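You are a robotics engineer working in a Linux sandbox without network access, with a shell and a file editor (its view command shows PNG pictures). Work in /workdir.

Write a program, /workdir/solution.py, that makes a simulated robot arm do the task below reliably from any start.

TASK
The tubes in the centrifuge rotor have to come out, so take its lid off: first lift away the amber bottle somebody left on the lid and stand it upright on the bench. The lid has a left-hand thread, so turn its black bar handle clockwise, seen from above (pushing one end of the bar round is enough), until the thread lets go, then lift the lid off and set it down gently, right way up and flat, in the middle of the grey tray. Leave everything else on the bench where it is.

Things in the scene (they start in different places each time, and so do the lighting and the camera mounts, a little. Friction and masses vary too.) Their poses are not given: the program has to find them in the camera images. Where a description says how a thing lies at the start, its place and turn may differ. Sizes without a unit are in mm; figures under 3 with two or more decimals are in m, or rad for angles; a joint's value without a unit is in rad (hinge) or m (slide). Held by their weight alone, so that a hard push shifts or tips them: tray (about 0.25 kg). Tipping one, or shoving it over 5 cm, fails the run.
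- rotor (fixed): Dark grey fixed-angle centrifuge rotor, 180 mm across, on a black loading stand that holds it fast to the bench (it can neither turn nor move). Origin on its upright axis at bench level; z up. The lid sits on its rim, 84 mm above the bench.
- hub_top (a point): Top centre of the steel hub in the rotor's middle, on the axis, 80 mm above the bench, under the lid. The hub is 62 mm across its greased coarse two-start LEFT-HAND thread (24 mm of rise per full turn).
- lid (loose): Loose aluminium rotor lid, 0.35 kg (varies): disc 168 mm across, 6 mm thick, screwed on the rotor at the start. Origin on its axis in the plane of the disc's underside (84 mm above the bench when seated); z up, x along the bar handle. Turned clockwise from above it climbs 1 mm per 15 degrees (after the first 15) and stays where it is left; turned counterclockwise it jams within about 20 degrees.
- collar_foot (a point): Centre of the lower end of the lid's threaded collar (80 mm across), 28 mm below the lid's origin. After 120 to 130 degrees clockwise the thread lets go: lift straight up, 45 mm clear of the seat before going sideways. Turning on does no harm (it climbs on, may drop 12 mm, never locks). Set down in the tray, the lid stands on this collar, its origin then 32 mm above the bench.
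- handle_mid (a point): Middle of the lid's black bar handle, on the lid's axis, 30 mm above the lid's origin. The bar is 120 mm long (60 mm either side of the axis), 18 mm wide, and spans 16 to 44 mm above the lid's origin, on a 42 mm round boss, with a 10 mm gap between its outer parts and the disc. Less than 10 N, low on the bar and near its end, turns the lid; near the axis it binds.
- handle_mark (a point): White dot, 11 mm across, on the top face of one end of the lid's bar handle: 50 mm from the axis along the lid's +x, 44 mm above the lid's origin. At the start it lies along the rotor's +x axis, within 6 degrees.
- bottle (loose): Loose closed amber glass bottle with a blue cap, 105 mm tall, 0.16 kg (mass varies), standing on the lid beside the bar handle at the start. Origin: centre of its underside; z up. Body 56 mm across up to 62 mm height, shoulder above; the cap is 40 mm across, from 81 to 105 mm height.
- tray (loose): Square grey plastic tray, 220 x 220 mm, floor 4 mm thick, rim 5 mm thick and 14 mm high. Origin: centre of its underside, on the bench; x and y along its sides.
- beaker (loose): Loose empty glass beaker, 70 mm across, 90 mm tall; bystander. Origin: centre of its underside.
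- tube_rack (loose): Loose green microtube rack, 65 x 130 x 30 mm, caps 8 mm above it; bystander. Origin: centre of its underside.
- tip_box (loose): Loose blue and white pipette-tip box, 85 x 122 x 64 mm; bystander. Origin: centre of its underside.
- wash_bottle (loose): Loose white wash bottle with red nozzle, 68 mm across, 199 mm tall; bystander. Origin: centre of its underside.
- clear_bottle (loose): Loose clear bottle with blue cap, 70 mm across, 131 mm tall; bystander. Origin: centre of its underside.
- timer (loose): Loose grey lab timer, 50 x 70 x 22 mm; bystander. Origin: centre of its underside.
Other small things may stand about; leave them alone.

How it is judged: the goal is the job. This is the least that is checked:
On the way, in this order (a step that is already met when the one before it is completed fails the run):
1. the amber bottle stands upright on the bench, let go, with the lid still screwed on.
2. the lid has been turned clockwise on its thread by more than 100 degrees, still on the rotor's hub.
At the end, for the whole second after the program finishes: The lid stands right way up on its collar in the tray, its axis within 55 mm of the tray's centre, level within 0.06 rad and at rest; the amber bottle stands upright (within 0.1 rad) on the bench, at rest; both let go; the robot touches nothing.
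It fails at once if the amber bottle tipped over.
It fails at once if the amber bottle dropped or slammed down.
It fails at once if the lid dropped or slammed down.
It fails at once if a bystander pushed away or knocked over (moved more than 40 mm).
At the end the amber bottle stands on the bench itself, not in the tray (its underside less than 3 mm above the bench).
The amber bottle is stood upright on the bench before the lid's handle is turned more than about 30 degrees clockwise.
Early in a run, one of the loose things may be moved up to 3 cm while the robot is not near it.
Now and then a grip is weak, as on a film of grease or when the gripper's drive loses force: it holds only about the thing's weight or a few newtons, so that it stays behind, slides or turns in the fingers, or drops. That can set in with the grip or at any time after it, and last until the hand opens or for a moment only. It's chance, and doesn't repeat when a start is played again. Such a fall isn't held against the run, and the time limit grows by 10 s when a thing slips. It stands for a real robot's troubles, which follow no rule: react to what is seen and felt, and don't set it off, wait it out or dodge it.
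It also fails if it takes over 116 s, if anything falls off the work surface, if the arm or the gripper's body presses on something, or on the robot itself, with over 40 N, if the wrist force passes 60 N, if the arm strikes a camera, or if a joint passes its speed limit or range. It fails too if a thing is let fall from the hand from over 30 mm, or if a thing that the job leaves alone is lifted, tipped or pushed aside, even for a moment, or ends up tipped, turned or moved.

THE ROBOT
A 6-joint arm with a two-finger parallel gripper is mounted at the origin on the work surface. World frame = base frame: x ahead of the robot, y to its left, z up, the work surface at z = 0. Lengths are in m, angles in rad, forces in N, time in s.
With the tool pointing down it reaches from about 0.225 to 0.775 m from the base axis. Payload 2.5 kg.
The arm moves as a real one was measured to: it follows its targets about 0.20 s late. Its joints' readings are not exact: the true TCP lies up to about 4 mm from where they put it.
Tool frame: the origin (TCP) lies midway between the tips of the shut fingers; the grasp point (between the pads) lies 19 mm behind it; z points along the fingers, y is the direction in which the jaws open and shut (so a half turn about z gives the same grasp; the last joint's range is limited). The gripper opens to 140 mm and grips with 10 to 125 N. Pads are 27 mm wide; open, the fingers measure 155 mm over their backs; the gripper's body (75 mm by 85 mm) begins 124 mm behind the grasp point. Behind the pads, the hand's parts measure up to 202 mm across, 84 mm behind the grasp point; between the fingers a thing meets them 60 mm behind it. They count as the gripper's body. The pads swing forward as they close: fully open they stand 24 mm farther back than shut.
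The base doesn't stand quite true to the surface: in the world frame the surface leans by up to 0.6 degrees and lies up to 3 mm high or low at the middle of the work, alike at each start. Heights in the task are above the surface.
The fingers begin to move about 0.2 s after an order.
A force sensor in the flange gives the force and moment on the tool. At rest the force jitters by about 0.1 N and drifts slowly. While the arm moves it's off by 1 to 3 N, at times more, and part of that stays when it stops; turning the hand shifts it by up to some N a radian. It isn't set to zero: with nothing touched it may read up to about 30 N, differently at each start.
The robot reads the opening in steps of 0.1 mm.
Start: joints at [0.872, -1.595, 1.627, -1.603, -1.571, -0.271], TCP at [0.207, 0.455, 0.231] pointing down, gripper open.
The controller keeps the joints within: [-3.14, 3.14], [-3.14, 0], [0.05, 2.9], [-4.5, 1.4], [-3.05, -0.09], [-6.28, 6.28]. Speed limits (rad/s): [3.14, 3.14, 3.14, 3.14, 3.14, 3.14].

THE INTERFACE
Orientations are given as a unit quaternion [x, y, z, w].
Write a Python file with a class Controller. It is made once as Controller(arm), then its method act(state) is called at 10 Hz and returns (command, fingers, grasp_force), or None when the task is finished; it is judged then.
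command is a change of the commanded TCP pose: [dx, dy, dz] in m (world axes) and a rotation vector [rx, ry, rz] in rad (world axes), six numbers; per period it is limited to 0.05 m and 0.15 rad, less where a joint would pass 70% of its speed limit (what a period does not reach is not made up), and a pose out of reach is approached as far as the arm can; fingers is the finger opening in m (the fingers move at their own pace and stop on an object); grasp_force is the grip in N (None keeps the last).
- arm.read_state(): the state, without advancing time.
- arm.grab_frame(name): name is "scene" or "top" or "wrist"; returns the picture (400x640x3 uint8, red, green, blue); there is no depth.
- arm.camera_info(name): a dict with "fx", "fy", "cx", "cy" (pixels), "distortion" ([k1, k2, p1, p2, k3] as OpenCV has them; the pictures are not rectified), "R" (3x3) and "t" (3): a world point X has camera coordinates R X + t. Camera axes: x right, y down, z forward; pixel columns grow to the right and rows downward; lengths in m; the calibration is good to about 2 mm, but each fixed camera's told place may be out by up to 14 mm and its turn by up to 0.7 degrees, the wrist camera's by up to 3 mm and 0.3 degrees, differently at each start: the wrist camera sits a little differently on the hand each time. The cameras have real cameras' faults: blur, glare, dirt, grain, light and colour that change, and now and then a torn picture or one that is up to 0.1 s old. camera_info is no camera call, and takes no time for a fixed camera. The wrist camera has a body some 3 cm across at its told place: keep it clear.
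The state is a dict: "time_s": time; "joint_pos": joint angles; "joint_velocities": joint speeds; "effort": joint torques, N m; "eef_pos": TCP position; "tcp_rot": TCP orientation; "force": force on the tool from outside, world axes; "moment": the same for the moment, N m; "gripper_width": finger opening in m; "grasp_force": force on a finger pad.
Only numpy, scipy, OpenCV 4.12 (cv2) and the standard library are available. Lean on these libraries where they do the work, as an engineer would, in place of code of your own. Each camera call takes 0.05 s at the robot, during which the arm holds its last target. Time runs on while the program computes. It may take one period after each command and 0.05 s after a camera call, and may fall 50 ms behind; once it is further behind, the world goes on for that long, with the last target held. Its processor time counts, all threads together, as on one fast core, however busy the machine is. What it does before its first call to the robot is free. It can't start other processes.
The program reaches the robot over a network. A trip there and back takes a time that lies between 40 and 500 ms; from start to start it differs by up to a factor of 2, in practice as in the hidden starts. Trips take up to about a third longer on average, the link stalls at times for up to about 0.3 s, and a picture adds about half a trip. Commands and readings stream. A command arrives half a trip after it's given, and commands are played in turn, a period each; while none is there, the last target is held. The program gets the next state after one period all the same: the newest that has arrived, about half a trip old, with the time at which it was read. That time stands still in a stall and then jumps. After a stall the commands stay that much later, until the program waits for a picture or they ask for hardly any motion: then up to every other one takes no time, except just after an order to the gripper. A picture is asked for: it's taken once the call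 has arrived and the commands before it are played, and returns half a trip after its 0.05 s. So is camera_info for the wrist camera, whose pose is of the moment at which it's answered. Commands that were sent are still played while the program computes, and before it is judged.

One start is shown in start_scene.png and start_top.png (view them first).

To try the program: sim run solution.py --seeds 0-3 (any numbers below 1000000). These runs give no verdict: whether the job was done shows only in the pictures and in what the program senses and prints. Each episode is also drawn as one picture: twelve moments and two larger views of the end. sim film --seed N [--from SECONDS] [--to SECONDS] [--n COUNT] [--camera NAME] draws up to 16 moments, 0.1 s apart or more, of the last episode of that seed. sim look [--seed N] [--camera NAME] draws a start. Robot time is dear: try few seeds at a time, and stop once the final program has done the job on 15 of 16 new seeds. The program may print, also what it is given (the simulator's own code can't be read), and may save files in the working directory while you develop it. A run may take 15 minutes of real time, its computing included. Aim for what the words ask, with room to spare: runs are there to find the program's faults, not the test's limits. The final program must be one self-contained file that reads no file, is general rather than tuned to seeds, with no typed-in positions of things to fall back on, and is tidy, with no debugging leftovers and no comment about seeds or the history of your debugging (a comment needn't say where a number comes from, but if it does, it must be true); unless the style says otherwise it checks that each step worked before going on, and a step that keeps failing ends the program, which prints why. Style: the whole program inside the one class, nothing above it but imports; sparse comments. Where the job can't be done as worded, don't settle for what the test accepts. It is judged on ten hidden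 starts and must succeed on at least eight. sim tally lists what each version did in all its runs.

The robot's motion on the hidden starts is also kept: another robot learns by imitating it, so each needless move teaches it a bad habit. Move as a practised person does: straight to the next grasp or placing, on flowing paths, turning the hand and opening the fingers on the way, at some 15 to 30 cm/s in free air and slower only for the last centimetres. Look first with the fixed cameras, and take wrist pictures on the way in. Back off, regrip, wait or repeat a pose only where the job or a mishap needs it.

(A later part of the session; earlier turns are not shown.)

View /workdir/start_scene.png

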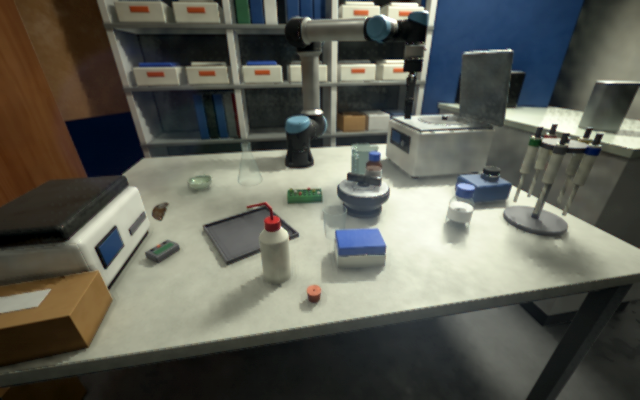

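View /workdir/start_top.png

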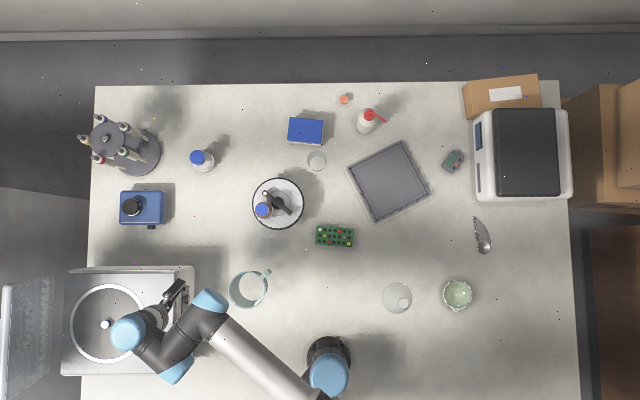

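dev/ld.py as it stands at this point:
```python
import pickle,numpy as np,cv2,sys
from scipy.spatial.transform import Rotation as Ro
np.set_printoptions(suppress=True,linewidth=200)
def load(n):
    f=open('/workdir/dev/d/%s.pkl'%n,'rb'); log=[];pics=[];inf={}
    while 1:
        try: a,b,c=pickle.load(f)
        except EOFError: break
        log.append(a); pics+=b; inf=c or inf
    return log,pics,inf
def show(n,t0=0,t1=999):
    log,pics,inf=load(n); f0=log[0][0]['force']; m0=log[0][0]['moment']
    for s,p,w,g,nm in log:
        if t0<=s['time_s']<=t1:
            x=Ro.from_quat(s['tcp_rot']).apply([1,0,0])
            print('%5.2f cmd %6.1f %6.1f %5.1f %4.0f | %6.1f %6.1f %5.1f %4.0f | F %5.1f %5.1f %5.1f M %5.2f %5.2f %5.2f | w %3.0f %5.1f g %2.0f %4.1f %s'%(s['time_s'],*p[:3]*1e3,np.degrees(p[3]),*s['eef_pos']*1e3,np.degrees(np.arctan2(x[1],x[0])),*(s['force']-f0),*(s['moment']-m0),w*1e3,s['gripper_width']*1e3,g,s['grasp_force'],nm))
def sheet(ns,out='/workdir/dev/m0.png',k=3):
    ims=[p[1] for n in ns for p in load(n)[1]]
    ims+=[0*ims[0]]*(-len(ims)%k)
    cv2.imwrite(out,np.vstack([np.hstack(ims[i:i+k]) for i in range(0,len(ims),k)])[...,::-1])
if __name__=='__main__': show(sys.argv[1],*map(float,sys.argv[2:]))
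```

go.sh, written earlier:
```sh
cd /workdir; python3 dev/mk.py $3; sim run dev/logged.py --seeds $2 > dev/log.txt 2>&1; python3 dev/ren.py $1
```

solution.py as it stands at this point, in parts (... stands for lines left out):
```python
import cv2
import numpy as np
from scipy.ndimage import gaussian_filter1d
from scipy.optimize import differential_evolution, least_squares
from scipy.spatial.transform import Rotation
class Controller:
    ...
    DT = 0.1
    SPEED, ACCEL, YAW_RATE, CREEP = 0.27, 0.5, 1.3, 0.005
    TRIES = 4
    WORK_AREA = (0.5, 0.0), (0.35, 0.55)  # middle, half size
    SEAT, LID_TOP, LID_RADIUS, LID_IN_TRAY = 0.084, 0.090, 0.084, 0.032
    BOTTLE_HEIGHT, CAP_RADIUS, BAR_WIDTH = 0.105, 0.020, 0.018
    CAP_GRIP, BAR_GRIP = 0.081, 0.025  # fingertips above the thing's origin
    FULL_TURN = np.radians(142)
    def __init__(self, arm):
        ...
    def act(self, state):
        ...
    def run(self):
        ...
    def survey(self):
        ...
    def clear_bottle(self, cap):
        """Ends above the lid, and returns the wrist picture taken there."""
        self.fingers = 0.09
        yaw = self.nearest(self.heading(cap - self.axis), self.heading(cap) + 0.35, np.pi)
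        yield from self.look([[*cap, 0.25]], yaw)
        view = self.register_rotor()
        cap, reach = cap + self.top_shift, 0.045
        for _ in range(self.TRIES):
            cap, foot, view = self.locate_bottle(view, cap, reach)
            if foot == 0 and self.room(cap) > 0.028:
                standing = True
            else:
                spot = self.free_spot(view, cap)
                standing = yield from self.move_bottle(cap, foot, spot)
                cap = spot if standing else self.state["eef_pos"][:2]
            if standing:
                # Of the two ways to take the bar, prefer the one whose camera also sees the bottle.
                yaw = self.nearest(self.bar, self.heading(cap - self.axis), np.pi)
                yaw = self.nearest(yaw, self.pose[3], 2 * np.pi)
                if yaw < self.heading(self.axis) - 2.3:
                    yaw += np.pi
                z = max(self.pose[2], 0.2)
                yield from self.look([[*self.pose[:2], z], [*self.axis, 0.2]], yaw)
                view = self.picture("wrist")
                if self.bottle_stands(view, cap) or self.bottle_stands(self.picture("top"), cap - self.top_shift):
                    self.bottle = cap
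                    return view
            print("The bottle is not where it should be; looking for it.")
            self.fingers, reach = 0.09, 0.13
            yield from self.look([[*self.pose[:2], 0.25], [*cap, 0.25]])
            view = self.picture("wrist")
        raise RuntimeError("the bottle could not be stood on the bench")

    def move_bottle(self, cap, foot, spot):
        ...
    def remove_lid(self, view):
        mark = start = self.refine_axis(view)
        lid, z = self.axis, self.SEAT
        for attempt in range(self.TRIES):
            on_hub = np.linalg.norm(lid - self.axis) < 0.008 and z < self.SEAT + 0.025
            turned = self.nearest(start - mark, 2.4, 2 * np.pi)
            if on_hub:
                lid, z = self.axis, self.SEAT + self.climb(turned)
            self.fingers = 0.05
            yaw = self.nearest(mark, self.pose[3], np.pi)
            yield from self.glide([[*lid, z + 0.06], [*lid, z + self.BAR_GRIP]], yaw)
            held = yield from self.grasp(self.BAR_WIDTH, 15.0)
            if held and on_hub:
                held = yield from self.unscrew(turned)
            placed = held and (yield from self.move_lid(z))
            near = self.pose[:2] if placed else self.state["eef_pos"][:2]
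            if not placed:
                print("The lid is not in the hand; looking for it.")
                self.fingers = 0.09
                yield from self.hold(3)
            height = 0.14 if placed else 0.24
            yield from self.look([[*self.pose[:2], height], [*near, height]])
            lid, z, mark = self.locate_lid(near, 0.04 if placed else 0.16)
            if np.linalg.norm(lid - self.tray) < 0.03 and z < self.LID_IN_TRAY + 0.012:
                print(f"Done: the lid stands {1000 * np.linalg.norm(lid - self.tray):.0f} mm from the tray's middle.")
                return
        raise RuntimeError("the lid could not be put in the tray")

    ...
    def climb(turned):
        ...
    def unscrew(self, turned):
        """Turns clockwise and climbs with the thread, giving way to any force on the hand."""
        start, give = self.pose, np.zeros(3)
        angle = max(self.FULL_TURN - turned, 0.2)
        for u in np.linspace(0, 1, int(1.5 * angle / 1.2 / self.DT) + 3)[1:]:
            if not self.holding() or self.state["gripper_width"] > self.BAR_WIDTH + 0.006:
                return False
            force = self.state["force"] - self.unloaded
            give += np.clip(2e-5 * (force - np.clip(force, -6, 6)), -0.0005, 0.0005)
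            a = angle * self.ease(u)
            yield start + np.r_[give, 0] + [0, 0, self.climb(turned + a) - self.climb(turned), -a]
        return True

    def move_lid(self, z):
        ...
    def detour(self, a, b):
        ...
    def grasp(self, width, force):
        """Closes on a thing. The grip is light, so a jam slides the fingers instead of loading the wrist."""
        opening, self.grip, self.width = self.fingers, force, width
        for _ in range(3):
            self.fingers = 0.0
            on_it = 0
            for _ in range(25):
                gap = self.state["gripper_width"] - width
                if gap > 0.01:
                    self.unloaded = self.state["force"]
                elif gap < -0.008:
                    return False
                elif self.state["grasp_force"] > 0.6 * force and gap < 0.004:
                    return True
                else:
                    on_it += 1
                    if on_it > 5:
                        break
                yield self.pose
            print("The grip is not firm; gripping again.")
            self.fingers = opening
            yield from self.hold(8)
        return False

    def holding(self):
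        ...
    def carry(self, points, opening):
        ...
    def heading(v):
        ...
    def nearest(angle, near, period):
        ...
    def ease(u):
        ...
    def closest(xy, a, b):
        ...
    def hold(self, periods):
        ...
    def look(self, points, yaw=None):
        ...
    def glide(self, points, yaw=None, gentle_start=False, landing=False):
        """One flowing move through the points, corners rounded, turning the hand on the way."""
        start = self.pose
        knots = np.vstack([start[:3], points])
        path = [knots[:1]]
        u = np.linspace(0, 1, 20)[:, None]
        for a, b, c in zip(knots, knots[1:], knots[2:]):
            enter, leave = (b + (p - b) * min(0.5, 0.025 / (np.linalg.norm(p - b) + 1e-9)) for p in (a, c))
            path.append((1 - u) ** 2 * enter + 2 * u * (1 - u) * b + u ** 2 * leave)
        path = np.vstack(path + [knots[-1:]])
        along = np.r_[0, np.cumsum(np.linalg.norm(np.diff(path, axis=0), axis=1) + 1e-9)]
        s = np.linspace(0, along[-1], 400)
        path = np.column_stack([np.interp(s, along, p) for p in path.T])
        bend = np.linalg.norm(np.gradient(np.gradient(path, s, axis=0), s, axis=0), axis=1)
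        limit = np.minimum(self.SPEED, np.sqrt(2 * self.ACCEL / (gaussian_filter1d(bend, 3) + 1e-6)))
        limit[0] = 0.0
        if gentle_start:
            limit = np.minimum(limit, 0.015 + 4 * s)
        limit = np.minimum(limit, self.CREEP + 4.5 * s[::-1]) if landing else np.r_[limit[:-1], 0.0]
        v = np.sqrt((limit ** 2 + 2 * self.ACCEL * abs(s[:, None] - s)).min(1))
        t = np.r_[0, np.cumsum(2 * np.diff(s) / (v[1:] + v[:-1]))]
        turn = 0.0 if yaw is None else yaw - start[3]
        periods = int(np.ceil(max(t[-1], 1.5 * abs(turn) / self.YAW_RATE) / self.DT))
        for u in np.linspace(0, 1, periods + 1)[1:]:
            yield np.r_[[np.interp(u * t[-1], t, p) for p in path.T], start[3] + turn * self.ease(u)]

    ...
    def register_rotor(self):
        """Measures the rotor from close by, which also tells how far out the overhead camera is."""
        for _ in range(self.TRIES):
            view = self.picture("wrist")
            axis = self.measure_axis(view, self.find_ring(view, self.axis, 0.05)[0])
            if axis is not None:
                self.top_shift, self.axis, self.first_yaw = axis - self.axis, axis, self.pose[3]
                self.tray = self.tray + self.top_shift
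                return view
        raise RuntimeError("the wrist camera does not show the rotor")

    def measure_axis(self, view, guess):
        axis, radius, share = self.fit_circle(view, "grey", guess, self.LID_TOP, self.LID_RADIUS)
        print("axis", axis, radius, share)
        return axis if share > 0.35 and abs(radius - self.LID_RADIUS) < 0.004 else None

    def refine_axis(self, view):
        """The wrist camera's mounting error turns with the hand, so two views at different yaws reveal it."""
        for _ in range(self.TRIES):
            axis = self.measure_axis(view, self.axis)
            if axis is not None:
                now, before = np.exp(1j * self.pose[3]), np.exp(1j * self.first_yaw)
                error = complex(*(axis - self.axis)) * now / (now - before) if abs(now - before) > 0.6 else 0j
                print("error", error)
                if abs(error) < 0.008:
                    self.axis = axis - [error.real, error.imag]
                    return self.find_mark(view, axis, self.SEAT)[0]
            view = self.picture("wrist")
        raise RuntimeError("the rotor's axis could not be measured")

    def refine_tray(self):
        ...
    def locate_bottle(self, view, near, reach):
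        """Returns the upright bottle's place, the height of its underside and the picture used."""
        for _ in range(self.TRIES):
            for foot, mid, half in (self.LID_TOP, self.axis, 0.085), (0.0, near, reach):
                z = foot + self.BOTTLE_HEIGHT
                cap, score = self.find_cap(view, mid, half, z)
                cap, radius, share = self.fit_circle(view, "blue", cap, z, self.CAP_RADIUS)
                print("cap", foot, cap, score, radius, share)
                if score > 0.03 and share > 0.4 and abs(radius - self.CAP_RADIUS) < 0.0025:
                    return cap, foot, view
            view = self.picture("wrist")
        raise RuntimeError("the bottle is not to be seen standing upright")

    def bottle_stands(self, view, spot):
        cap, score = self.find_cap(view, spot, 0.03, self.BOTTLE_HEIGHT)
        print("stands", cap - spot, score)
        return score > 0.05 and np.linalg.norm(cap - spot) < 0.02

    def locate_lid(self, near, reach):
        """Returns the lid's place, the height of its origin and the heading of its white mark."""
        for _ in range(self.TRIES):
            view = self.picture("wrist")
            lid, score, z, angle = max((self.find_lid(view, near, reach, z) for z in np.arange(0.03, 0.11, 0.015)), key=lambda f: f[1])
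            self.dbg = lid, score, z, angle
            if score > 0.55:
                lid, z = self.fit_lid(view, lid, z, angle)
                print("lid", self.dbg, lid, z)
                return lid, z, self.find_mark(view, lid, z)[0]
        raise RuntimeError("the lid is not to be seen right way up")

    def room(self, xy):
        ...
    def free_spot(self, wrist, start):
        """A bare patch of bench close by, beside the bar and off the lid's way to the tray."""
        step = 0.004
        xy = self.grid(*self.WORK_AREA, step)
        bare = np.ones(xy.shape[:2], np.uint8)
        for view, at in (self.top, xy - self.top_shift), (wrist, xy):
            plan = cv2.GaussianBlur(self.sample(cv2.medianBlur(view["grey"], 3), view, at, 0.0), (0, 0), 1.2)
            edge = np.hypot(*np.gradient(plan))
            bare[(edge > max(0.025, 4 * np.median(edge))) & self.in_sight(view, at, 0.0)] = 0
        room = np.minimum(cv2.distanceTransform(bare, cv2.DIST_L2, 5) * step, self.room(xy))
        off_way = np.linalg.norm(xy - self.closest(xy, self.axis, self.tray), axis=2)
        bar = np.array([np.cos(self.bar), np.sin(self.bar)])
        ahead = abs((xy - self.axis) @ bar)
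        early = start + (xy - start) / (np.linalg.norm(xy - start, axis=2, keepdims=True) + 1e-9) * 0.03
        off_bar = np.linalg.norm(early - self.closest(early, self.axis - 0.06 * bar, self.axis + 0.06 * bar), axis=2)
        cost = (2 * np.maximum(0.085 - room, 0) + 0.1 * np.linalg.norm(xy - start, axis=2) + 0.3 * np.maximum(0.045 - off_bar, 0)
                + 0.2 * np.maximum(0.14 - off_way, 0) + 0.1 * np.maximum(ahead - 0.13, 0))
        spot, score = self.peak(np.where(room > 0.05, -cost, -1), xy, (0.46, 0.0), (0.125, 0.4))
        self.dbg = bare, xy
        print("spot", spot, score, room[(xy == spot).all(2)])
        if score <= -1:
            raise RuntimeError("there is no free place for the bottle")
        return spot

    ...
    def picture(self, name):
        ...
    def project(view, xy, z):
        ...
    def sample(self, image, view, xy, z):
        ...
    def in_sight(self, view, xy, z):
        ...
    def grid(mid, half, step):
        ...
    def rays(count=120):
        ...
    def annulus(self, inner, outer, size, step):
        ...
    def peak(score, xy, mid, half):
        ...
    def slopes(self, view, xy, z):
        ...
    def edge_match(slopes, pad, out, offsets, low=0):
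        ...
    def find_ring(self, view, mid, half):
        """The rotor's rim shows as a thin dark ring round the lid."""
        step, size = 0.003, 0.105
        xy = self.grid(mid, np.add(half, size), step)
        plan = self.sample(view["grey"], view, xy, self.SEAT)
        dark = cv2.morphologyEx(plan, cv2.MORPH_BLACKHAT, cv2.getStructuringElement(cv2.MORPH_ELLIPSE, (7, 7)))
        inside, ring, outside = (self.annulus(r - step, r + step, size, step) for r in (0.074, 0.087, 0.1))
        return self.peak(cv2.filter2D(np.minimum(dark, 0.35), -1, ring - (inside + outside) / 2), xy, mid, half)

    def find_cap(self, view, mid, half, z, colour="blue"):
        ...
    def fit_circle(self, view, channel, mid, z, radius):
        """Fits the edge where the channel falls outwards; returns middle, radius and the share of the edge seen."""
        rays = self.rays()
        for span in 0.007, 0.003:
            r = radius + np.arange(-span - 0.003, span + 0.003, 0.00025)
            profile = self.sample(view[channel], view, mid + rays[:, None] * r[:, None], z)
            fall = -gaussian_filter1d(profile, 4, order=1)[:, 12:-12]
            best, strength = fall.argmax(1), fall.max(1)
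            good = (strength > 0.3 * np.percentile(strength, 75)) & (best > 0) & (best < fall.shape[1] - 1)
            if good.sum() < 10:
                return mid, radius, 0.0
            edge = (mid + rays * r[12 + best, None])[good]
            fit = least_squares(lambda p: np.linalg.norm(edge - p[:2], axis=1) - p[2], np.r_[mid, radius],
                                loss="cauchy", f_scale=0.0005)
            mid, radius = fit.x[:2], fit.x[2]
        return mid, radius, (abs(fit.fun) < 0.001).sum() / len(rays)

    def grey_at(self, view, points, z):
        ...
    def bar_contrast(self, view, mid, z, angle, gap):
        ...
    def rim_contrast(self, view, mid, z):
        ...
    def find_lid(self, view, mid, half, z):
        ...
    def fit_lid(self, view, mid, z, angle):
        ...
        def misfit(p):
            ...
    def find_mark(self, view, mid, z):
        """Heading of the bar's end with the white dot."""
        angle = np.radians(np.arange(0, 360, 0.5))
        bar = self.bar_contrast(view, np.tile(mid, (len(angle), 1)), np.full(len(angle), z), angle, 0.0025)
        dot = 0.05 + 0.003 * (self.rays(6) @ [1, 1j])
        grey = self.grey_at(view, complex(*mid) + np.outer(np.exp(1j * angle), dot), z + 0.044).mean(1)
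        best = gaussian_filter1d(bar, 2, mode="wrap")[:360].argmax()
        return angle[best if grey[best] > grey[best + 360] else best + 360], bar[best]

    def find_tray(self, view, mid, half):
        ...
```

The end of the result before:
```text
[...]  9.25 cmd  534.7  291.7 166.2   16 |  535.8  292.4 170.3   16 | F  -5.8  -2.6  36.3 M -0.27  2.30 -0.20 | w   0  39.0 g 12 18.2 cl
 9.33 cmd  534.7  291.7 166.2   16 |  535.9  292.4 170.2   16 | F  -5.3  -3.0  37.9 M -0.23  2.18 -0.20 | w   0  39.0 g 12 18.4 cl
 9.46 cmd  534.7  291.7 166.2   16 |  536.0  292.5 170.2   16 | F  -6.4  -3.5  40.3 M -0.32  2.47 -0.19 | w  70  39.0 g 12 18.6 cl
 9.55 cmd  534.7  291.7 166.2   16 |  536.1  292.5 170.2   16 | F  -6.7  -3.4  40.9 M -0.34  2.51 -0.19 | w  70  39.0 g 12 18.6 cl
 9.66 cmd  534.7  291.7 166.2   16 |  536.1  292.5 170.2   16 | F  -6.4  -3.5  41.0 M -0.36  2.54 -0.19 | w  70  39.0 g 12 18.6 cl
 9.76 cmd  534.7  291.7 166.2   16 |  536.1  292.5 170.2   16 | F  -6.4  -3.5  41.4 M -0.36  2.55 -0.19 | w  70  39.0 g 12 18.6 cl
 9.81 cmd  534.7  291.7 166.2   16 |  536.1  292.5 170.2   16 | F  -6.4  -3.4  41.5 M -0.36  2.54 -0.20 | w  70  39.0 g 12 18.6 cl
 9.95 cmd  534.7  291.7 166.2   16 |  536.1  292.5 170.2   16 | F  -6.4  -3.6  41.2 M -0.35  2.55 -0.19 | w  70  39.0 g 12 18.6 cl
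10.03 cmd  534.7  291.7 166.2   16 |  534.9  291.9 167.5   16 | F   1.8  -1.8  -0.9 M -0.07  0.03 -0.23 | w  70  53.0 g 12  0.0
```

```bash
cd /workdir; cat > dev/stat.py <<'E'
from ld import *
import itertools
for n in sys.argv[1:]:
    log,pics,inf=load(n); out=[]
    key=lambda l:('B' if 'move_bottle/carry' in l[4] else 'L' if 'move_lid' in l[4] else 'T' if 'unscrew' in l[4] else None) if l[2]==0 else None
    i=0
    for k,g in itertools.groupby(log,key):
        g=list(g); i+=len(g)
        if not k: continue
        w=np.array([l[0]['gripper_width'] for l in g])*1e3; f=np.array([l[0]['grasp_force'] for l in g]); F=np.array([l[0]['force'] for l in g]); F=F-F[0]
        s='%s %.1fs w %.1f[%.1f %.1f] f %.1f[%.1f %.1f]'%(k,len(g)/10,w[0],w.min(),w.max(),f[0],f.min(),f.max())
        if k=='T': s+=' F %.0f'%np.linalg.norm(F,axis=1).max()
        else: s+=' z %+.1f'%(g[-1][0]['eef_pos'][2]*1e3-(81 if k=='B' else 57))
        out.append(s)
    print(n,' | '.join(out))
E
cd dev; python3 stat.py b0 b1 b2 b3 c4 c5 c6 c7
```

```text
b0 B 4.3s w 39.0[39.0 39.0] f 14.0[13.7 14.4] z -1.2 | L 9.8s w 50.0[17.2 50.0] f 0.0[0.0 16.0] z +0.1
b1 B 4.1s w 38.9[38.9 38.9] f 15.7[15.4 16.1] z -0.6 | L 10.0s w 50.0[17.2 50.0] f 0.0[0.0 15.8] z +0.3 | L 0.7s w 50.0[29.8 50.0] f 0.0[0.0 0.0] z +33.1 | L 0.7s w 50.0[31.8 50.0] f 0.0[0.0 0.0] z +50.8 | L 0.7s w 50.0[33.9 50.0] f 0.0[0.0 0.0] z +33.1
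b2 B 0.8s w 39.0[39.0 39.3] f 15.1[5.1 15.1] z +107.6 | B 3.8s w 39.0[39.0 39.0] f 15.1[14.9 15.6] z +1.2 | L 9.0s w 50.0[17.1 50.0] f 0.0[0.0 16.5] z +4.3
b3 B 4.3s w 39.1[39.0 39.1] f 13.6[13.2 13.7] z -0.4 | L 9.2s w 50.0[17.2 50.0] f 0.0[0.0 15.7] z +1.8
c4 B 4.6s w 39.0[39.0 39.0] f 14.5[14.2 14.7] z -0.9 | L 6.6s w 50.0[0.7 50.0] f 0.0[0.0 15.8] z +132.0 | L 7.8s w 50.0[17.1 50.0] f 0.0[0.0 22.6] z -7.8
c5 B 4.7s w 39.0[39.0 39.0] f 15.6[15.3 15.9] z -1.4 | L 7.1s w 50.0[0.7 50.0] f 0.0[0.0 15.9] z +132.1 | L 6.3s w 50.0[17.2 50.0] f 0.0[0.0 16.1] z +0.1
c6 B 0.8s w 39.0[38.8 39.0] f 15.7[11.9 15.7] z +102.6 | B 0.8s w 39.1[38.8 39.1] f 13.9[11.9 14.0] z +102.6 | B 4.3s w 39.1[39.1 39.1] f 13.9[13.5 13.9] z +0.3 | L 6.3s w 50.0[0.1 50.0] f 0.0[0.0 17.8] z +132.1 | L 6.8s w 50.0[17.2 50.0] f 0.0[0.0 16.8] z -1.0
c7 B 4.4s w 39.0[39.0 39.0] f 15.3[15.1 15.6] z +0.0 | L 5.8s w 50.0[0.7 50.0] f 0.0[0.0 16.0] z +132.1
```

```bash
cd /workdir; cat > solution.py <<'E'
import cv2
import numpy as np
from scipy.ndimage import gaussian_filter1d
from scipy.optimize import differential_evolution, least_squares
from scipy.spatial.transform import Rotation


class Controller:
    """Stands the amber bottle on the bench, unscrews the rotor's lid and sets it in the tray.

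    The job is a generator that yields one hand pose (x, y, z, yaw) per period, tool pointing down.
    """

    DT = 0.1
    SPEED, ACCEL, YAW_RATE, CREEP = 0.27, 0.5, 1.3, 0.005
    TRIES = 4
    WORK_AREA = (0.5, 0.0), (0.35, 0.55)  # middle, half size
    PLACING_AREA = (0.46, 0.0), (0.125, 0.4)
    SEAT, LID_TOP, LID_ON_BENCH, LID_IN_TRAY = 0.084, 0.090, 0.028, 0.032
    LID_RADIUS, BAR_WIDTH, BOTTLE_HEIGHT, CAP_RADIUS = 0.084, 0.018, 0.105, 0.020
    CAP_GRIP, BAR_GRIP = 0.081, 0.025  # fingertips above the thing's origin
    FULL_TURN = np.radians(145)

    def __init__(self, arm):
        self.arm = arm
        self.pose = None
        self.fingers, self.grip = 0.14, None
        self.job = self.run()

    def act(self, state):
        self.state = state
        if self.pose is None:
            tool_x = Rotation.from_quat(state["tcp_rot"]).apply([1, 0, 0])
            self.pose = np.r_[state["eef_pos"], self.heading(tool_x)]
        try:
            goal = next(self.job)
        except StopIteration:
            return None
        except RuntimeError as why:
            print("Stopped:", why)
            return None
        step, self.pose = goal - self.pose, goal
        return [*step[:3], 0.0, 0.0, step[3]], self.fingers, self.grip

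    # The job

    def run(self):
        cap = self.survey()
        view = yield from self.clear_bottle(cap)
        yield from self.remove_lid(view)

    def clear_bottle(self, cap):
        """Ends above the lid, and returns the wrist picture taken there."""
        self.fingers = 0.09
        yaw = self.nearest(self.heading(cap - self.axis), self.heading(cap) + 0.35, np.pi)
        yield from self.look([[*cap, 0.25]], yaw)
        view = self.register_rotor()
        for _ in range(self.TRIES):
            cap, foot, view = self.locate_bottle(view, cap)
            seen_standing = standing = foot == 0 and np.linalg.norm(cap - self.tray) > 0.17
            if not standing:
                spot = self.free_spot(view, cap)
                standing = yield from self.move_bottle(cap, foot, spot)
                cap = spot if standing else self.state["eef_pos"][:2]
            if standing:
                # Of the two ways to take the bar, prefer the one from which the camera also sees the bottle.
                yaw = self.nearest(self.bar, self.heading(cap - self.axis), np.pi)
                yaw = self.within_range(self.nearest(yaw, self.pose[3], 2 * np.pi), self.axis, self.FULL_TURN)
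                yield from self.look([[*self.pose[:2], max(self.pose[2], 0.2)], [*self.axis, 0.2]], yaw)
                view = self.picture("wrist")
                if (seen_standing or self.bottle_stands(view, cap)
                        or self.bottle_stands(self.picture("top"), cap - self.top_shift)):
                    return view
            print("The bottle is not where it should be; looking for it.")
            self.fingers = 0.09
            yield from self.look([[*self.pose[:2], 0.25], [*cap, 0.25]])
            view = self.picture("wrist")
        raise RuntimeError("the bottle could not be stood on the bench")

    def move_bottle(self, cap, foot, spot):
        z = foot + self.CAP_GRIP
        yield from self.glide([[*cap, z + 0.035], [*cap, z]])
        if not (yield from self.grasp(2 * self.CAP_RADIUS, 12.0)):
            return False
        over = self.LID_TOP + 0.06 + self.CAP_GRIP
        doubt = 0.003 if foot else 0.008
        return (yield from self.set_down([[*cap, over], [*spot, over], [*spot, self.CAP_GRIP]], doubt))

    def remove_lid(self, view):
        mark = first_mark = self.refine_axis(view)
        lid, z = self.axis, self.SEAT
        for _ in range(self.TRIES):
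            on_hub = np.linalg.norm(lid - self.axis) < 0.008 and self.SEAT - 0.015 < z < self.SEAT + 0.025
            turned = self.nearest(first_mark - mark, 2.4, 2 * np.pi)
            to_turn = max(self.FULL_TURN - turned, 0.2) if on_hub else 0.0
            if on_hub:
                lid, z = self.axis, self.SEAT + self.climb(turned)
            self.fingers = 0.05
            yaw = self.within_range(self.nearest(mark, self.pose[3], np.pi), lid, to_turn)
            yield from self.glide([[*lid, z + 0.06], [*lid, z + self.BAR_GRIP]], yaw)
            held = yield from self.grasp(self.BAR_WIDTH, 15.0)
            if held and on_hub:
                held = (yield from self.unscrew(turned, to_turn)) and (yield from self.grasp(self.BAR_WIDTH, 15.0))
            if held and (yield from self.move_lid(0.005 if on_hub else 0.012)):
                yield from self.look([[*self.tray, 0.14]])
                lid, z, mark = self.locate_lid(self.tray, 0.05)
            else:
                print("The lid is not in the hand; looking for it.")
                near, self.fingers = self.state["eef_pos"][:2], 0.09
                yield from self.hold(3)
                yield from self.look([[*self.pose[:2], 0.24], [*near, 0.24]])
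                lid, z, mark = self.locate_lid(near, 0.2)
            off_middle = np.linalg.norm(lid - self.tray)
            if off_middle < 0.025 and z < self.LID_IN_TRAY + 0.015:
                print(f"Done: the lid stands {1000 * off_middle:.0f} mm from the middle of the tray.")
                return
        raise RuntimeError("the lid could not be put in the tray")

    @staticmethod
    def climb(turned):
        return max(0.0, np.degrees(turned) - 15) / 15000

    def unscrew(self, turned, to_turn):
        """Turns clockwise and climbs with the thread, giving way to any force on the hand."""
        start, give = self.pose, np.zeros(4)
        for u in np.linspace(0, 1, int(1.5 * to_turn / self.YAW_RATE / self.DT) + 3)[1:]:
            if abs(self.state["gripper_width"] - self.BAR_WIDTH) > 0.006:
                return False
            force = self.state["force"] - self.unloaded
            give[:3] += np.clip(2e-5 * (force - np.clip(force, -6, 6)), -0.0005, 0.0005)
            angle = to_turn * self.ease(u)
            yield start + give + [0, 0, self.climb(turned + angle) - self.climb(turned), -angle]
        return True

    def move_lid(self, doubt):
        here, start, weight = self.pose[:2], self.pose[2], self.state["force"][2]
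        over = max(start + 0.06, self.SEAT + self.BAR_GRIP + 0.08)
        # Stopping a little behind the tray's middle lets the camera see past the lid.
        lookout = self.tray - 0.025 * np.array([np.cos(self.pose[3]), np.sin(self.pose[3])])
        way = [[*p, over] for p in (here, *self.detour(here, lookout), lookout)] + [[*lookout, over - 0.025]]
        for goal in self.look(way, gentle_start=True):
            stuck = self.state["eef_pos"][2] < start + 0.025 and self.state["force"][2] < weight - 20
            if stuck:
                yield np.r_[self.state["eef_pos"], self.pose[3]]
            if stuck or not self.holding():
                return False
            yield goal
        view = self.picture("wrist")
        disc = self.project(view, lookout + self.LID_RADIUS * self.rays(40), self.pose[2] - self.BAR_GRIP)
        cv2.fillPoly(view["clear"], [disc.astype(np.int32)], 0)
        self.refine_tray(view, 0.15)
        z = self.LID_IN_TRAY + self.BAR_GRIP
        return (yield from self.set_down([[*self.tray, z + 0.05], [*self.tray, z]], doubt))

    def detour(self, a, b):
        """A waypoint round the wash bottle, if that tall thing stands near the lid's way."""
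        red, score = self.find_cap(self.top, *self.WORK_AREA, 0.17, "red")
        red = red + self.top_shift
        closest = self.closest(red, a, b)
        gap = np.linalg.norm(closest - red)
        if score < 0.1 or gap > 0.155 or min(np.linalg.norm(closest - a), np.linalg.norm(closest - b)) < 0.05:
            return []
        return [red + (closest - red) / gap * 0.175]

    # The hand

    def grasp(self, width, force):
        self.width, self.grip = width, force
        for _ in range(3):
            self.fingers, patience = 0.0, 25
            while patience:
                gap = self.state["gripper_width"] - width
                if gap < -0.008:
                    return False
                if gap < 0.004 and self.state["grasp_force"] > 0.7 * force:
                    self.first_hold, self.slipped = self.state, False
                    return True
                if gap > 0.01:
                    self.unloaded = self.state["force"]
                patience = min(patience - 1, 25 if gap > 0.01 else 4)
                yield self.pose
            print("The grip is not firm; gripping again.")
            self.fingers = width + 0.025
            yield from self.hold(8)
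        return False

    def holding(self):
        """False once the thing is gone. Also notes if the grip gives, for the thing may then hang lower."""
        width, force = self.state["gripper_width"], self.state["grasp_force"]
        if abs(width - self.first_hold["gripper_width"]) > 0.00015 or force < 0.85 * self.first_hold["grasp_force"]:
            self.slipped = True
        return width > self.width - 0.008

    def set_down(self, points, doubt):
        """Carries the thing to the last point, feels for the surface from `doubt` above it, and lets go."""
        rest = points[-1][2]
        way = self.glide([*points[:-1], np.add(points[-1], [0, 0, doubt])], landing=True)
        forces, felt, stamp = [], 0, None
        while self.pose[2] > rest - 0.012:
            z, push = self.state["eef_pos"][2], self.state["force"][2]
            if not self.holding():
                yield self.pose + [0, 0, np.clip(z + 0.01 - self.pose[2], 0, 0.045), 0]
                return False
            fresh, stamp = self.state["time_s"] != stamp, self.state["time_s"]
            if fresh:
                pressed = forces and z < rest + 0.035 and push > np.median(forces[-10:]) + (3 if felt else 4.5)
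                felt = felt + 1 if pressed else 0
                forces.append(push)
            if felt == 2:
                break
            goal = next(way, None)
            if felt or goal is None or (self.slipped and goal[2] < rest + 0.02):
                way = iter(())
                # The arm is stiff and late: at first touch, take back what the target has run ahead.
                rise = np.clip(z - self.pose[2], 0, 0.0025) if felt else -self.CREEP * self.DT
                goal = self.pose + [0, 0, rise * fresh, 0]
            yield goal
        self.fingers = self.width + 0.04
        yield from self.hold(3)
        return True

    # Motion

    @staticmethod
    def heading(v):
        return np.arctan2(v[1], v[0])

    @staticmethod
    def nearest(angle, near, period):
        return near + (angle - near + period / 2) % period - period / 2

    def within_range(self, yaw, xy, to_turn):
        """The same grasp half a turn on, if the last joint would otherwise run out of range."""
        return yaw + np.pi if yaw - to_turn < self.heading(xy) - 4.8 else yaw

    @staticmethod
    def ease(u):
        return u * u * (3 - 2 * u)

    @staticmethod
    def closest(xy, a, b):
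        u = np.clip((xy - a) @ (b - a) / ((b - a) @ (b - a) + 1e-9), 0, 1)
        return a + np.multiply.outer(u, b - a)

    def hold(self, periods):
        for _ in range(periods):
            yield self.pose

    def look(self, points, yaw=None, gentle_start=False):
        yield from self.glide(points, yaw, gentle_start)
        yield from self.hold(3)

    def glide(self, points, yaw=None, gentle_start=False, landing=False):
        """One flowing move through the points, corners rounded, turning the hand on the way."""
        start = self.pose
        knots = np.vstack([start[:3], points])
        path = [knots[:1]]
        u = np.linspace(0, 1, 20)[:, None]
        for a, b, c in zip(knots, knots[1:], knots[2:]):
            enter, leave = (b + (p - b) * min(0.5, 0.025 / (np.linalg.norm(p - b) + 1e-9)) for p in (a, c))
            path.append((1 - u) ** 2 * enter + 2 * u * (1 - u) * b + u ** 2 * leave)
        path = np.vstack(path + [knots[-1:]])
        along = np.r_[0, np.cumsum(np.linalg.norm(np.diff(path, axis=0), axis=1) + 1e-9)]
        s = np.linspace(0, along[-1], 400)
        path = np.column_stack([np.interp(s, along, p) for p in path.T])
        bend = np.linalg.norm(np.gradient(np.gradient(path, s, axis=0), s, axis=0), axis=1)
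        limit = np.minimum(self.SPEED, np.sqrt(2 * self.ACCEL / (gaussian_filter1d(bend, 3) + 1e-6)))
        if gentle_start:
            limit = np.minimum(limit, 0.015 + 4 * s)
        if landing:
            limit = np.minimum(limit, self.CREEP + 4.5 * s[::-1])
        limit[0], limit[-1] = 0.0, self.CREEP if landing else 0.0
        speed = np.sqrt((limit ** 2 + 2 * self.ACCEL * abs(s[:, None] - s)).min(1))
        t = np.r_[0, np.cumsum(2 * np.diff(s) / (speed[1:] + speed[:-1]))]
        turn = 0.0 if yaw is None else yaw - start[3]
        periods = int(np.ceil(max(t[-1], 1.5 * abs(turn) / self.YAW_RATE) / self.DT))
        for u in np.linspace(0, 1, periods + 1)[1:]:
            yield np.r_[[np.interp(u * t[-1], t, p) for p in path.T], start[3] + turn * self.ease(u)]

    # Where things are

    def survey(self):
        """Finds the rotor, its bar and the tray from overhead; returns the bottle's place."""
        camera = self.arm.camera_info("wrist")
        hand = Rotation.from_quat(self.state["tcp_rot"]).as_matrix()
        self.mount = dict(camera, R=camera["R"] @ hand, t=camera["t"] + camera["R"] @ self.state["eef_pos"])
        for _ in range(self.TRIES):
            self.top = self.picture("top")
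            self.axis, ring_score = self.find_ring(self.top, *self.WORK_AREA)
            self.tray, tray_score = self.find_tray(self.top, *self.WORK_AREA)
            if ring_score > 0.1 and tray_score > 0.5:
                self.bar = self.find_mark(self.top, self.axis, self.SEAT)
                return self.find_cap(self.top, self.axis, 0.08, self.LID_TOP + self.BOTTLE_HEIGHT)[0]
        raise RuntimeError("the overhead camera does not show the rotor and the tray")

    def register_rotor(self):
        """Measures the rotor from close by, which also tells how far out the overhead camera is."""
        for _ in range(self.TRIES):
            view = self.picture("wrist")
            axis = self.measure_axis(view, self.find_ring(view, self.axis, 0.05)[0])
            if axis is not None:
                self.top_shift, self.axis, self.first_yaw = axis - self.axis, axis, self.pose[3]
                self.tray = self.tray + self.top_shift
                return view
        raise RuntimeError("the wrist camera does not show the rotor")

    def measure_axis(self, view, guess):
        axis, radius, share = self.fit_circle(view, "grey", guess, self.LID_TOP, self.LID_RADIUS)
        return axis if share > 0.35 and abs(radius - self.LID_RADIUS) < 0.004 else None

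    def refine_axis(self, view):
        """Returns the mark's heading. The camera's mounting error turns with the hand, so two yaws reveal it."""
        now, before = np.exp(1j * self.pose[3]), np.exp(1j * self.first_yaw)
        for _ in range(self.TRIES):
            axis = self.measure_axis(view, self.axis)
            if axis is not None:
                error = complex(*(axis - self.axis)) * now / (now - before) if abs(now - before) > 0.6 else 0j
                if abs(error) < 0.009:
                    self.axis = axis - [error.real, error.imag]
                    return self.find_mark(view, axis, self.SEAT)
            view = self.picture("wrist")
        raise RuntimeError("the rotor's axis could not be measured")

    def refine_tray(self, view, least_score):
        tray, score = self.find_tray(view, self.tray, 0.06)
        if score > least_score:
            self.tray = tray

    def locate_bottle(self, view, near):
        """Returns the upright bottle's place, the height of its underside and the picture used."""
        for _ in range(self.TRIES):
            for foot, mid, half in (self.LID_TOP, self.axis, 0.085), (0.0, near, 0.13):
                z = foot + self.BOTTLE_HEIGHT
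                cap, score = self.find_cap(view, mid, half, z)
                cap, radius, share = self.fit_circle(view, "blue", cap, z, self.CAP_RADIUS)
                if score > 0.03 and share > 0.4 and abs(radius - self.CAP_RADIUS) < 0.0022:
                    return cap, foot, view
            view = self.picture("wrist")
        raise RuntimeError("the bottle is not to be seen standing upright")

    def bottle_stands(self, view, spot):
        cap, score = self.find_cap(view, spot, 0.03, self.BOTTLE_HEIGHT)
        return score > 0.05 and np.linalg.norm(cap - spot) < 0.02

    def locate_lid(self, near, reach):
        """Returns the lid's place, the height of its origin and the heading of its mark."""
        for _ in range(self.TRIES):
            view = self.picture("wrist")
            matches = (self.find_lid(view, near, reach, z) for z in np.arange(0.03, 0.11, 0.015))
            lid, score, z, angle = max(matches, key=lambda match: match[1])
            if score > 0.55:
                lid, z = self.fit_lid(view, lid, z, angle)
                self.refine_tray(view, 0.35)
                return lid, max(z, self.LID_ON_BENCH), self.find_mark(view, lid, z)
        raise RuntimeError("the lid is not to be seen right way up")

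    def free_spot(self, wrist, start):
        """A bare patch of bench close by: off the lid's way, not across the bar, and in view from the rotor."""
        step = 0.004
        xy = self.grid(*self.WORK_AREA, step)
        bare = np.ones(xy.shape[:2], np.uint8)
        for view, at in (self.top, xy - self.top_shift), (wrist, xy):
            plan = self.sample(cv2.medianBlur(view["grey"], 3), view, at, 0.0)
            edge = np.hypot(*np.gradient(cv2.GaussianBlur(plan, (0, 0), 1.2)))
            bare[(edge > max(0.025, 4 * np.median(edge))) & self.in_sight(view, at, 0.0)] = 0

        def apart(p, q):
            return np.linalg.norm(p - q, axis=2)

        room = cv2.distanceTransform(bare, cv2.DIST_L2, 5) * step
        room = np.min([room, apart(xy, self.tray) - 0.14, apart(xy, self.axis) - 0.1], axis=0)
        off_way = apart(xy, self.closest(xy, self.axis, self.tray))
        bar = np.array([np.cos(self.bar), np.sin(self.bar)])
        first_step = start + 0.03 * (xy - start) / (apart(xy, start)[..., None] + 1e-9)
        off_bar = apart(first_step, self.closest(first_step, self.axis - 0.06 * bar, self.axis + 0.06 * bar))
        out_of_view = abs((xy - self.axis) @ bar) - 0.13
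        cost = 0.1 * apart(xy, start)
        for weight, lack in (2, 0.085 - room), (0.2, 0.14 - off_way), (0.3, 0.045 - off_bar), (0.1, out_of_view):
            cost += weight * np.maximum(lack, 0)
        spot, score = self.peak(np.where(room > 0.05, -cost, -np.inf), xy, *self.PLACING_AREA)
        if np.isinf(score):
            raise RuntimeError("there is no free place for the bottle")
        return spot

    # Pictures

    def picture(self, name):
        r, g, b = cv2.split(self.arm.grab_frame(name).astype(np.float32))
        clear = np.ones(r.shape, np.uint8)
        if name == "wrist":
            state = self.arm.read_state()
            R = self.mount["R"] @ Rotation.from_quat(state["tcp_rot"]).as_matrix().T
            camera = dict(self.mount, R=R, t=self.mount["t"] - R @ state["eef_pos"])
            gripper = np.int32([[0, 400], [0, 335], [165, 225], [235, 205], [365, 205], [440, 240], [545, 400]])
            cv2.fillPoly(clear, [gripper], 0)
        else:
            camera = self.arm.camera_info(name)
        total = r + g + b + 30
        return dict(camera, clear=clear, grey=np.log(total),
                    blue=(b - (r + g) / 2) / total, red=(r - (g + b) / 2) / total)

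    @staticmethod
    def project(view, xy, z):
        p = xy @ view["R"][:, :2].T + np.multiply.outer(z, view["R"][:, 2]) + view["t"]
        p = p[..., :2] / p[..., 2:]
        r2 = np.minimum((p * p).sum(-1, keepdims=True), 4)
        k1, k2 = view["distortion"][:2]
        pixel = p * (1 + k1 * r2 + k2 * r2 * r2) * [view["fx"], view["fy"]] + [view["cx"], view["cy"]]
        return pixel.astype(np.float32)

    def sample(self, image, view, xy, z):
        return cv2.remap(image, self.project(view, xy, z), None, cv2.INTER_LINEAR, borderMode=cv2.BORDER_REPLICATE)

    def in_sight(self, view, xy, z):
        seen = cv2.remap(view["clear"], self.project(view, xy, z), None, cv2.INTER_NEAREST)
        return cv2.erode(seen, np.ones((5, 5))) > 0

    @staticmethod
    def grid(mid, half, step):
        counts = np.round(np.broadcast_to(half, 2) / step)
        return np.dstack(np.meshgrid(*(m + np.arange(-n, n + 1) * step for m, n in zip(mid, counts)), indexing="ij"))

    @staticmethod
    def rays(count):
        angle = np.linspace(0, 2 * np.pi, count, endpoint=False)
        return np.c_[np.cos(angle), np.sin(angle)]

    def annulus(self, inner, outer, size, step):
        r = np.linalg.norm(self.grid((0, 0), size, step), axis=2)
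        mask = (r >= inner) & (r <= outer)
        return mask / mask.sum()

    @staticmethod
    def peak(score, xy, mid, half):
        score = np.where((abs(xy - mid) <= half).all(2), score, -np.inf)
        best = np.unravel_index(score.argmax(), score.shape)
        return xy[best], score[best]

    def slopes(self, view, xy, z):
        return np.array(np.gradient(cv2.GaussianBlur(self.sample(view["grey"], view, xy, z), (0, 0), 0.8)))

    @staticmethod
    def edge_match(slopes, pad, out, offsets, least=0):
        """For each cell, how well the picture brightens along `out` at the offsets from it (complex, in cells)."""
        gx, gy = slopes
        c, s = float(out.real), float(out.imag)
        rise = gx * c + gy * s
        rise = np.clip(np.sign(rise) * np.maximum(abs(rise) - abs(gy * c - gx * s), 0) / 0.06, least, 1)
        rows, cols = np.subtract(gx.shape, 2 * pad)
        corners = [(pad + round(p.real), pad + round(p.imag)) for p in offsets]
        return sum(rise[i:i + rows, j:j + cols] for i, j in corners) / len(corners)

    def find_ring(self, view, mid, half):
        """The rotor's rim shows as a thin dark ring round the lid."""
        step, size = 0.003, 0.105
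        xy = self.grid(mid, np.add(half, size), step)
        plan = self.sample(view["grey"], view, xy, self.SEAT)
        dark = cv2.morphologyEx(plan, cv2.MORPH_BLACKHAT, cv2.getStructuringElement(cv2.MORPH_ELLIPSE, (7, 7)))
        inside, ring, outside = (self.annulus(r - step, r + step, size, step) for r in (0.074, 0.087, 0.1))
        return self.peak(cv2.filter2D(np.minimum(dark, 0.35), -1, ring - (inside + outside) / 2), xy, mid, half)

    def find_cap(self, view, mid, half, z, colour="blue"):
        step, size = 0.002, 0.03
        xy = self.grid(mid, np.add(half, size), step)
        kernel = self.annulus(0, 0.018, size, step) - self.annulus(0.022, size, size, step)
        return self.peak(cv2.filter2D(self.sample(view[colour], view, xy, z), -1, kernel), xy, mid, half)

    def find_tray(self, view, mid, half):
        step, pad = 0.004, 40
        xy = self.grid(mid, np.add(half, pad * step), step)
        slopes = self.slopes(view, xy, 0.01) * self.in_sight(view, xy, 0.01)
        side = (0.11 + 1j * np.linspace(-0.095, 0.095, 12)) / step
        best = 0
        for angle in np.radians(np.arange(0, 90, 3)):
            outs = np.exp(1j * (angle + np.arange(4) * np.pi / 2))
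            best = np.maximum(best, sum(self.edge_match(slopes, pad, out, side * out) for out in outs) / 4)
        return self.peak(cv2.GaussianBlur(best, (3, 3), 0), xy[pad:-pad, pad:-pad], mid, half)

    def find_lid(self, view, mid, half, z):
        step, pad = 0.003, 29
        xy = self.grid(mid, np.add(half, pad * step), step)
        disc, top = self.slopes(view, xy, z + 0.006), self.slopes(view, xy, z + 0.04)
        outs = self.rays(32) @ [1, 1j]
        rim = np.mean([abs(self.edge_match(disc, pad, out, [0.083 * out / step], -1)) for out in outs], axis=0)
        side = (0.0085 + 1j * np.r_[-0.052:-0.026:3j, 0.026:0.052:3j]) / step
        matches = []
        for angle in np.radians(np.arange(0, 180, 5)):
            bar = sum(self.edge_match(top, pad, out, side * out) for out in np.exp(1j * angle) * np.array([1j, -1j]))
            matches.append((*self.peak(bar / 4 + rim / 2, xy[pad:-pad, pad:-pad], mid, half), z, angle))
        return max(matches, key=lambda match: match[1])

    def fit_lid(self, view, mid, z, angle):
        def misfit(p):
            return -self.bar_contrast(view, p[:2].T, p[2], p[3]) - self.rim_contrast(view, p[:2].T, p[2])

        bounds = [(c - r, c + r) for c, r in zip((*mid, z, angle), (0.008, 0.008, 0.012, 0.1))]
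        fit = differential_evolution(misfit, bounds, maxiter=30, vectorized=True, updating="deferred",
                                     polish=False, rng=0)
        return fit.x[:2], fit.x[2]

    def fit_circle(self, view, channel, mid, z, radius):
        """Fits the edge where the channel falls outwards; returns middle, radius and the share of the edge seen."""
        rays = self.rays(120)
        for span in 0.007, 0.003:
            r = radius + np.arange(-span - 0.003, span + 0.003, 0.00025)
            profile = self.sample(view[channel], view, mid + rays[:, None] * r[:, None], z)
            fall = -gaussian_filter1d(profile, 4, order=1)[:, 12:-12]
            best, strength = fall.argmax(1), fall.max(1)
            good = (strength > 0.3 * np.percentile(strength, 75)) & (best > 0) & (best < fall.shape[1] - 1)
            if good.sum() < 10:
                return mid, radius, 0.0
            edge = (mid + rays * r[12 + best, None])[good]
            fit = least_squares(lambda p: np.linalg.norm(edge - p[:2], axis=1) - p[2], np.r_[mid, radius],
                                loss="cauchy", f_scale=0.0005)
            mid, radius = fit.x[:2], fit.x[2]
        return mid, radius, (abs(fit.fun) < 0.001).sum() / len(rays)

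    def find_mark(self, view, mid, z):
        """Heading of the bar's end with the white dot."""
        angle = np.radians(np.arange(360.0))
        bar = self.bar_contrast(view, np.tile(mid, (360, 1)), np.full(360, z), angle)
        dot = np.outer(np.exp(1j * angle), 0.05 + 0.003 * self.rays(6) @ [1, 1j])
        grey = self.grey_at(view, complex(*mid) + dot, z + 0.044).mean(1)
        best = gaussian_filter1d(bar, 1, mode="wrap")[:180].argmax()
        return angle[best if grey[best] > grey[best + 180] else best + 180]

    def grey_at(self, view, points, z):
        return self.sample(view["grey"], view, np.dstack([points.real, points.imag]), z)

    def bar_contrast(self, view, mid, z, angle):
        """How much darker the bar's outline is inside than outside, for many poses of the lid at once."""
        along, across = np.r_[-0.055:-0.025:4j, 0.025:0.055:4j], np.array([0.004j, -0.004j])
        outline = np.r_[along + 0.0085j, along - 0.0085j, across + 0.059, across - 0.059]
        turn = np.exp(1j * angle)[:, None]
        points = (mid @ [1, 1j])[:, None] + outline * turn
        out = np.r_[[1j] * 8, [-1j] * 8, 1, 1, -1, -1] * turn
        eye = complex(*(-view["R"].T @ view["t"])[:2])
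        height = z[:, None] + np.where(((eye - points) / out).real > 0, 0.016, 0.044)
        step = self.grey_at(view, points + 0.0025 * out, height) - self.grey_at(view, points - 0.0025 * out, height)
        return np.clip(step, -0.4, 0.4).mean(1)

    def rim_contrast(self, view, mid, z):
        inside, outside = (self.sample(view["grey"], view, mid[:, None] + r * self.rays(40), z[:, None] + 0.006)
                           for r in (0.0815, 0.0855))
        return np.minimum(abs(inside - outside), 0.2).mean(1)
E
cat > dev/trace.py <<'E'
def _t(name,fmt):
    def f(s,*a,**k):
        r=getattr(Base,name)(s,*a,**k)
        try: s.notes.append(fmt(s,a,r))
        except Exception as e: s.notes.append(name+repr(e))
        return r
    return f
class Tr(Base):
    def __init__(s,arm): s.notes=[]; super().__init__(arm)
    fit_circle=_t('fit_circle',lambda s,a,r:'%s r%.1f q%.2f'%(a[1],r[1]*1e3,r[2]))
    find_tray=_t('find_tray',lambda s,a,r:'tray %.2f d%.0f'%(r[1],1e3*np.linalg.norm(r[0]-a[1])))
    fit_lid=_t('fit_lid',lambda s,a,r:'lid z%.0f'%(r[1]*1e3))
    bottle_stands=_t('bottle_stands',lambda s,a,r:'stands %s'%r)
    detour=_t('detour',lambda s,a,r:'detour' if r else '')
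    free_spot=_t('free_spot',lambda s,a,r:'spot %.2f %.2f'%tuple(r))
    def act(s,st):
        was=getattr(s,'slipped',False); r=super().act(st)
        if getattr(s,'slipped',False) and not was: s.notes.append('SLIP@%.1f'%st['time_s'])
        if r is None: print('; '.join(filter(None,s.notes)))
        return r
Mid=Tr
E
sed -i "s/'L' if 'move_lid' in l\[4\]/'L' if '\/move_lid' in l[4]/; s#move_bottle/carry#move_bottle/set_down#" dev/stat.py
bash dev/go.sh f 8-15 dev/trace.py | grep -v drawn; cd dev; python3 stat.py f{8..15}
```

```text
seed 8: ran (25.94 s, 0.23 s of it while the program computed)
  peaks (forces smoothed over 0.04 s; joint_speed as a share of its limit): {'wrist_N': 25.35, 'joint_speed': 0.45}
  printed:
    Done: the lid stands 2 mm from the middle of the tray.
    tray 0.87 d235; grey r83.6 q0.87; blue r19.2 q1.00; spot 0.34 0.12; stands True; grey r83.7 q0.90; tray 0.46 d14; lid z34; tray 0.54 d0
seed 9: ran (27.67 s, 0.2 s of it while the program computed)
  peaks (forces smoothed over 0.04 s; joint_speed as a share of its limit): {'wrist_N': 21.83, 'joint_speed': 0.38}
  printed:
    Done: the lid stands 3 mm from the middle of the tray.
    tray 0.84 d302; grey r83.6 q0.88; blue r19.2 q1.00; spot 0.40 -0.22; stands True; grey r83.5 q0.91; tray 0.46 d22; lid z33; tray 0.51 d4
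seed 10: ran (27.74 s, 0.23 s of it while the program computed)
  peaks (forces smoothed over 0.04 s; joint_speed as a share of its limit): {'wrist_N': 30.54, 'joint_speed': 0.42}
  printed:
    Done: the lid stands 4 mm from the middle of the tray.
    tray 0.97 d210; grey r83.3 q0.88; blue r19.8 q0.80; spot 0.34 0.14; stands True; grey r82.9 q0.88; tray 0.50 d18; lid z33; tray 0.54 d0
seed 11: ran (25.62 s, 0.27 s of it while the program computed)
  peaks (forces smoothed over 0.04 s; joint_speed as a share of its limit): {'wrist_N': 20.16, 'joint_speed': 0.47}
  printed:
    Done: the lid stands 6 mm from the middle of the tray.
    tray 0.89 d225; grey r82.9 q0.80; blue r19.9 q0.99; spot 0.56 0.16; stands True; grey r82.8 q0.89; tray 0.59 d34; lid z29; tray 0.55 d4
seed 12: ran (26.11 s, 0.17 s of it while the program computed)
  peaks (forces smoothed over 0.04 s; joint_speed as a share of its limit): {'wrist_N': 15.79, 'joint_speed': 0.52}
  printed:
    Done: the lid stands 2 mm from the middle of the tray.
    tray 0.85 d254; grey r84.0 q0.88; blue r19.9 q0.80; spot 0.54 0.40; stands False; stands True; grey r84.2 q0.87; tray 0.44 d9; lid z34; tray 0.52 d0
seed 13: ran (27.04 s, 0.23 s of it while the program computed)
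  peaks (forces smoothed over 0.04 s; joint_speed as a share of its limit): {'wrist_N': 30.33, 'joint_speed': 0.53}
  printed:
    Done: the lid stands 5 mm from the middle of the tray.
    tray 0.86 d206; grey r83.6 q0.72; blue r19.9 q0.96; spot 0.42 -0.20; stands True; grey r83.9 q0.79; tray 0.49 d22; lid z37; tray 0.54 d4
seed 14: ran (27.87 s, 0.19 s of it while the program computed)
  peaks (forces smoothed over 0.04 s; joint_speed as a share of its limit): {'wrist_N': 31.07, 'joint_speed': 0.44}
  printed:
    Done: the lid stands 5 mm from the middle of the tray.
    tray 0.92 d169; grey r83.6 q0.88; blue r19.7 q0.83; spot 0.54 -0.28; stands True; grey r83.6 q0.88; tray 0.39 d24; lid z32; tray 0.54 d4
seed 15: ran (28.32 s, 0.17 s of it while the program computed)
  peaks (forces smoothed over 0.04 s; joint_speed as a share of its limit): {'wrist_N': 33.55, 'joint_speed': 0.38}
  printed:
    Done: the lid stands 4 mm from the middle of the tray.
    tray 0.93 d185; grey r84.0 q0.87; blue r19.7 q1.00; spot 0.52 0.06; stands True; grey r84.0 q0.88; tray 0.58 d28; lid z34; tray 0.53 d0
8 run

f8 B 3.8s w 39.0[39.0 39.0] f 15.2[14.9 15.5] z -0.8 | T 3.1s w 17.2[17.2 17.2] f 16.0[15.8 16.2] F 9 | L 5.8s w 17.2[17.2 17.2] f 15.9[15.0 15.9] z +1.3
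f9 B 3.8s w 38.9[38.9 38.9] f 15.6[15.4 16.1] z -0.7 | T 3.1s w 17.2[17.2 17.2] f 16.1[16.1 16.4] F 6 | L 6.1s w 17.2[17.2 17.2] f 16.3[15.4 16.3] z +2.1
f10 B 4.2s w 39.0[39.0 39.0] f 14.3[14.3 15.6] z -1.2 | T 3.1s w 17.2[17.2 17.2] f 15.4[15.1 15.5] F 4 | L 6.6s w 17.2[17.2 17.2] f 15.1[14.6 15.2] z +0.5
f11 B 3.5s w 39.0[39.0 39.0] f 14.2[14.2 15.4] z +0.9 | T 3.1s w 17.2[17.2 17.2] f 15.6[15.2 15.8] F 7 | L 6.5s w 17.2[17.2 17.2] f 15.2[14.7 15.4] z +0.3
f12 B 3.7s w 39.1[39.1 39.1] f 13.6[13.3 13.7] z +1.8 | T 3.1s w 17.4[17.2 17.4] f 11.8[11.8 15.7] F 10 | L 5.7s w 17.2[17.2 17.2] f 15.5[14.8 15.5] z +1.1
f13 B 4.3s w 39.0[39.0 39.0] f 15.6[15.3 15.7] z -1.5 | T 3.1s w 17.2[17.2 17.2] f 16.3[16.2 16.6] F 6 | L 5.6s w 17.2[17.2 17.2] f 16.3[15.5 16.4] z +0.5
f14 B 3.8s w 39.0[39.0 39.0] f 14.9[14.6 15.0] z -0.5 | T 3.1s w 17.2[17.2 17.2] f 15.6[15.6 15.8] F 2 | L 6.0s w 17.2[17.2 17.2] f 15.7[15.1 16.0] z -0.4
f15 B 4.1s w 39.0[39.0 39.0] f 15.3[15.0 15.6] z -0.7 | T 3.1s w 17.2[17.2 17.2] f 16.0[15.6 16.0] F 7 | L 6.2s w 17.2[17.2 17.2] f 15.6[15.0 15.6] z -0.0
```

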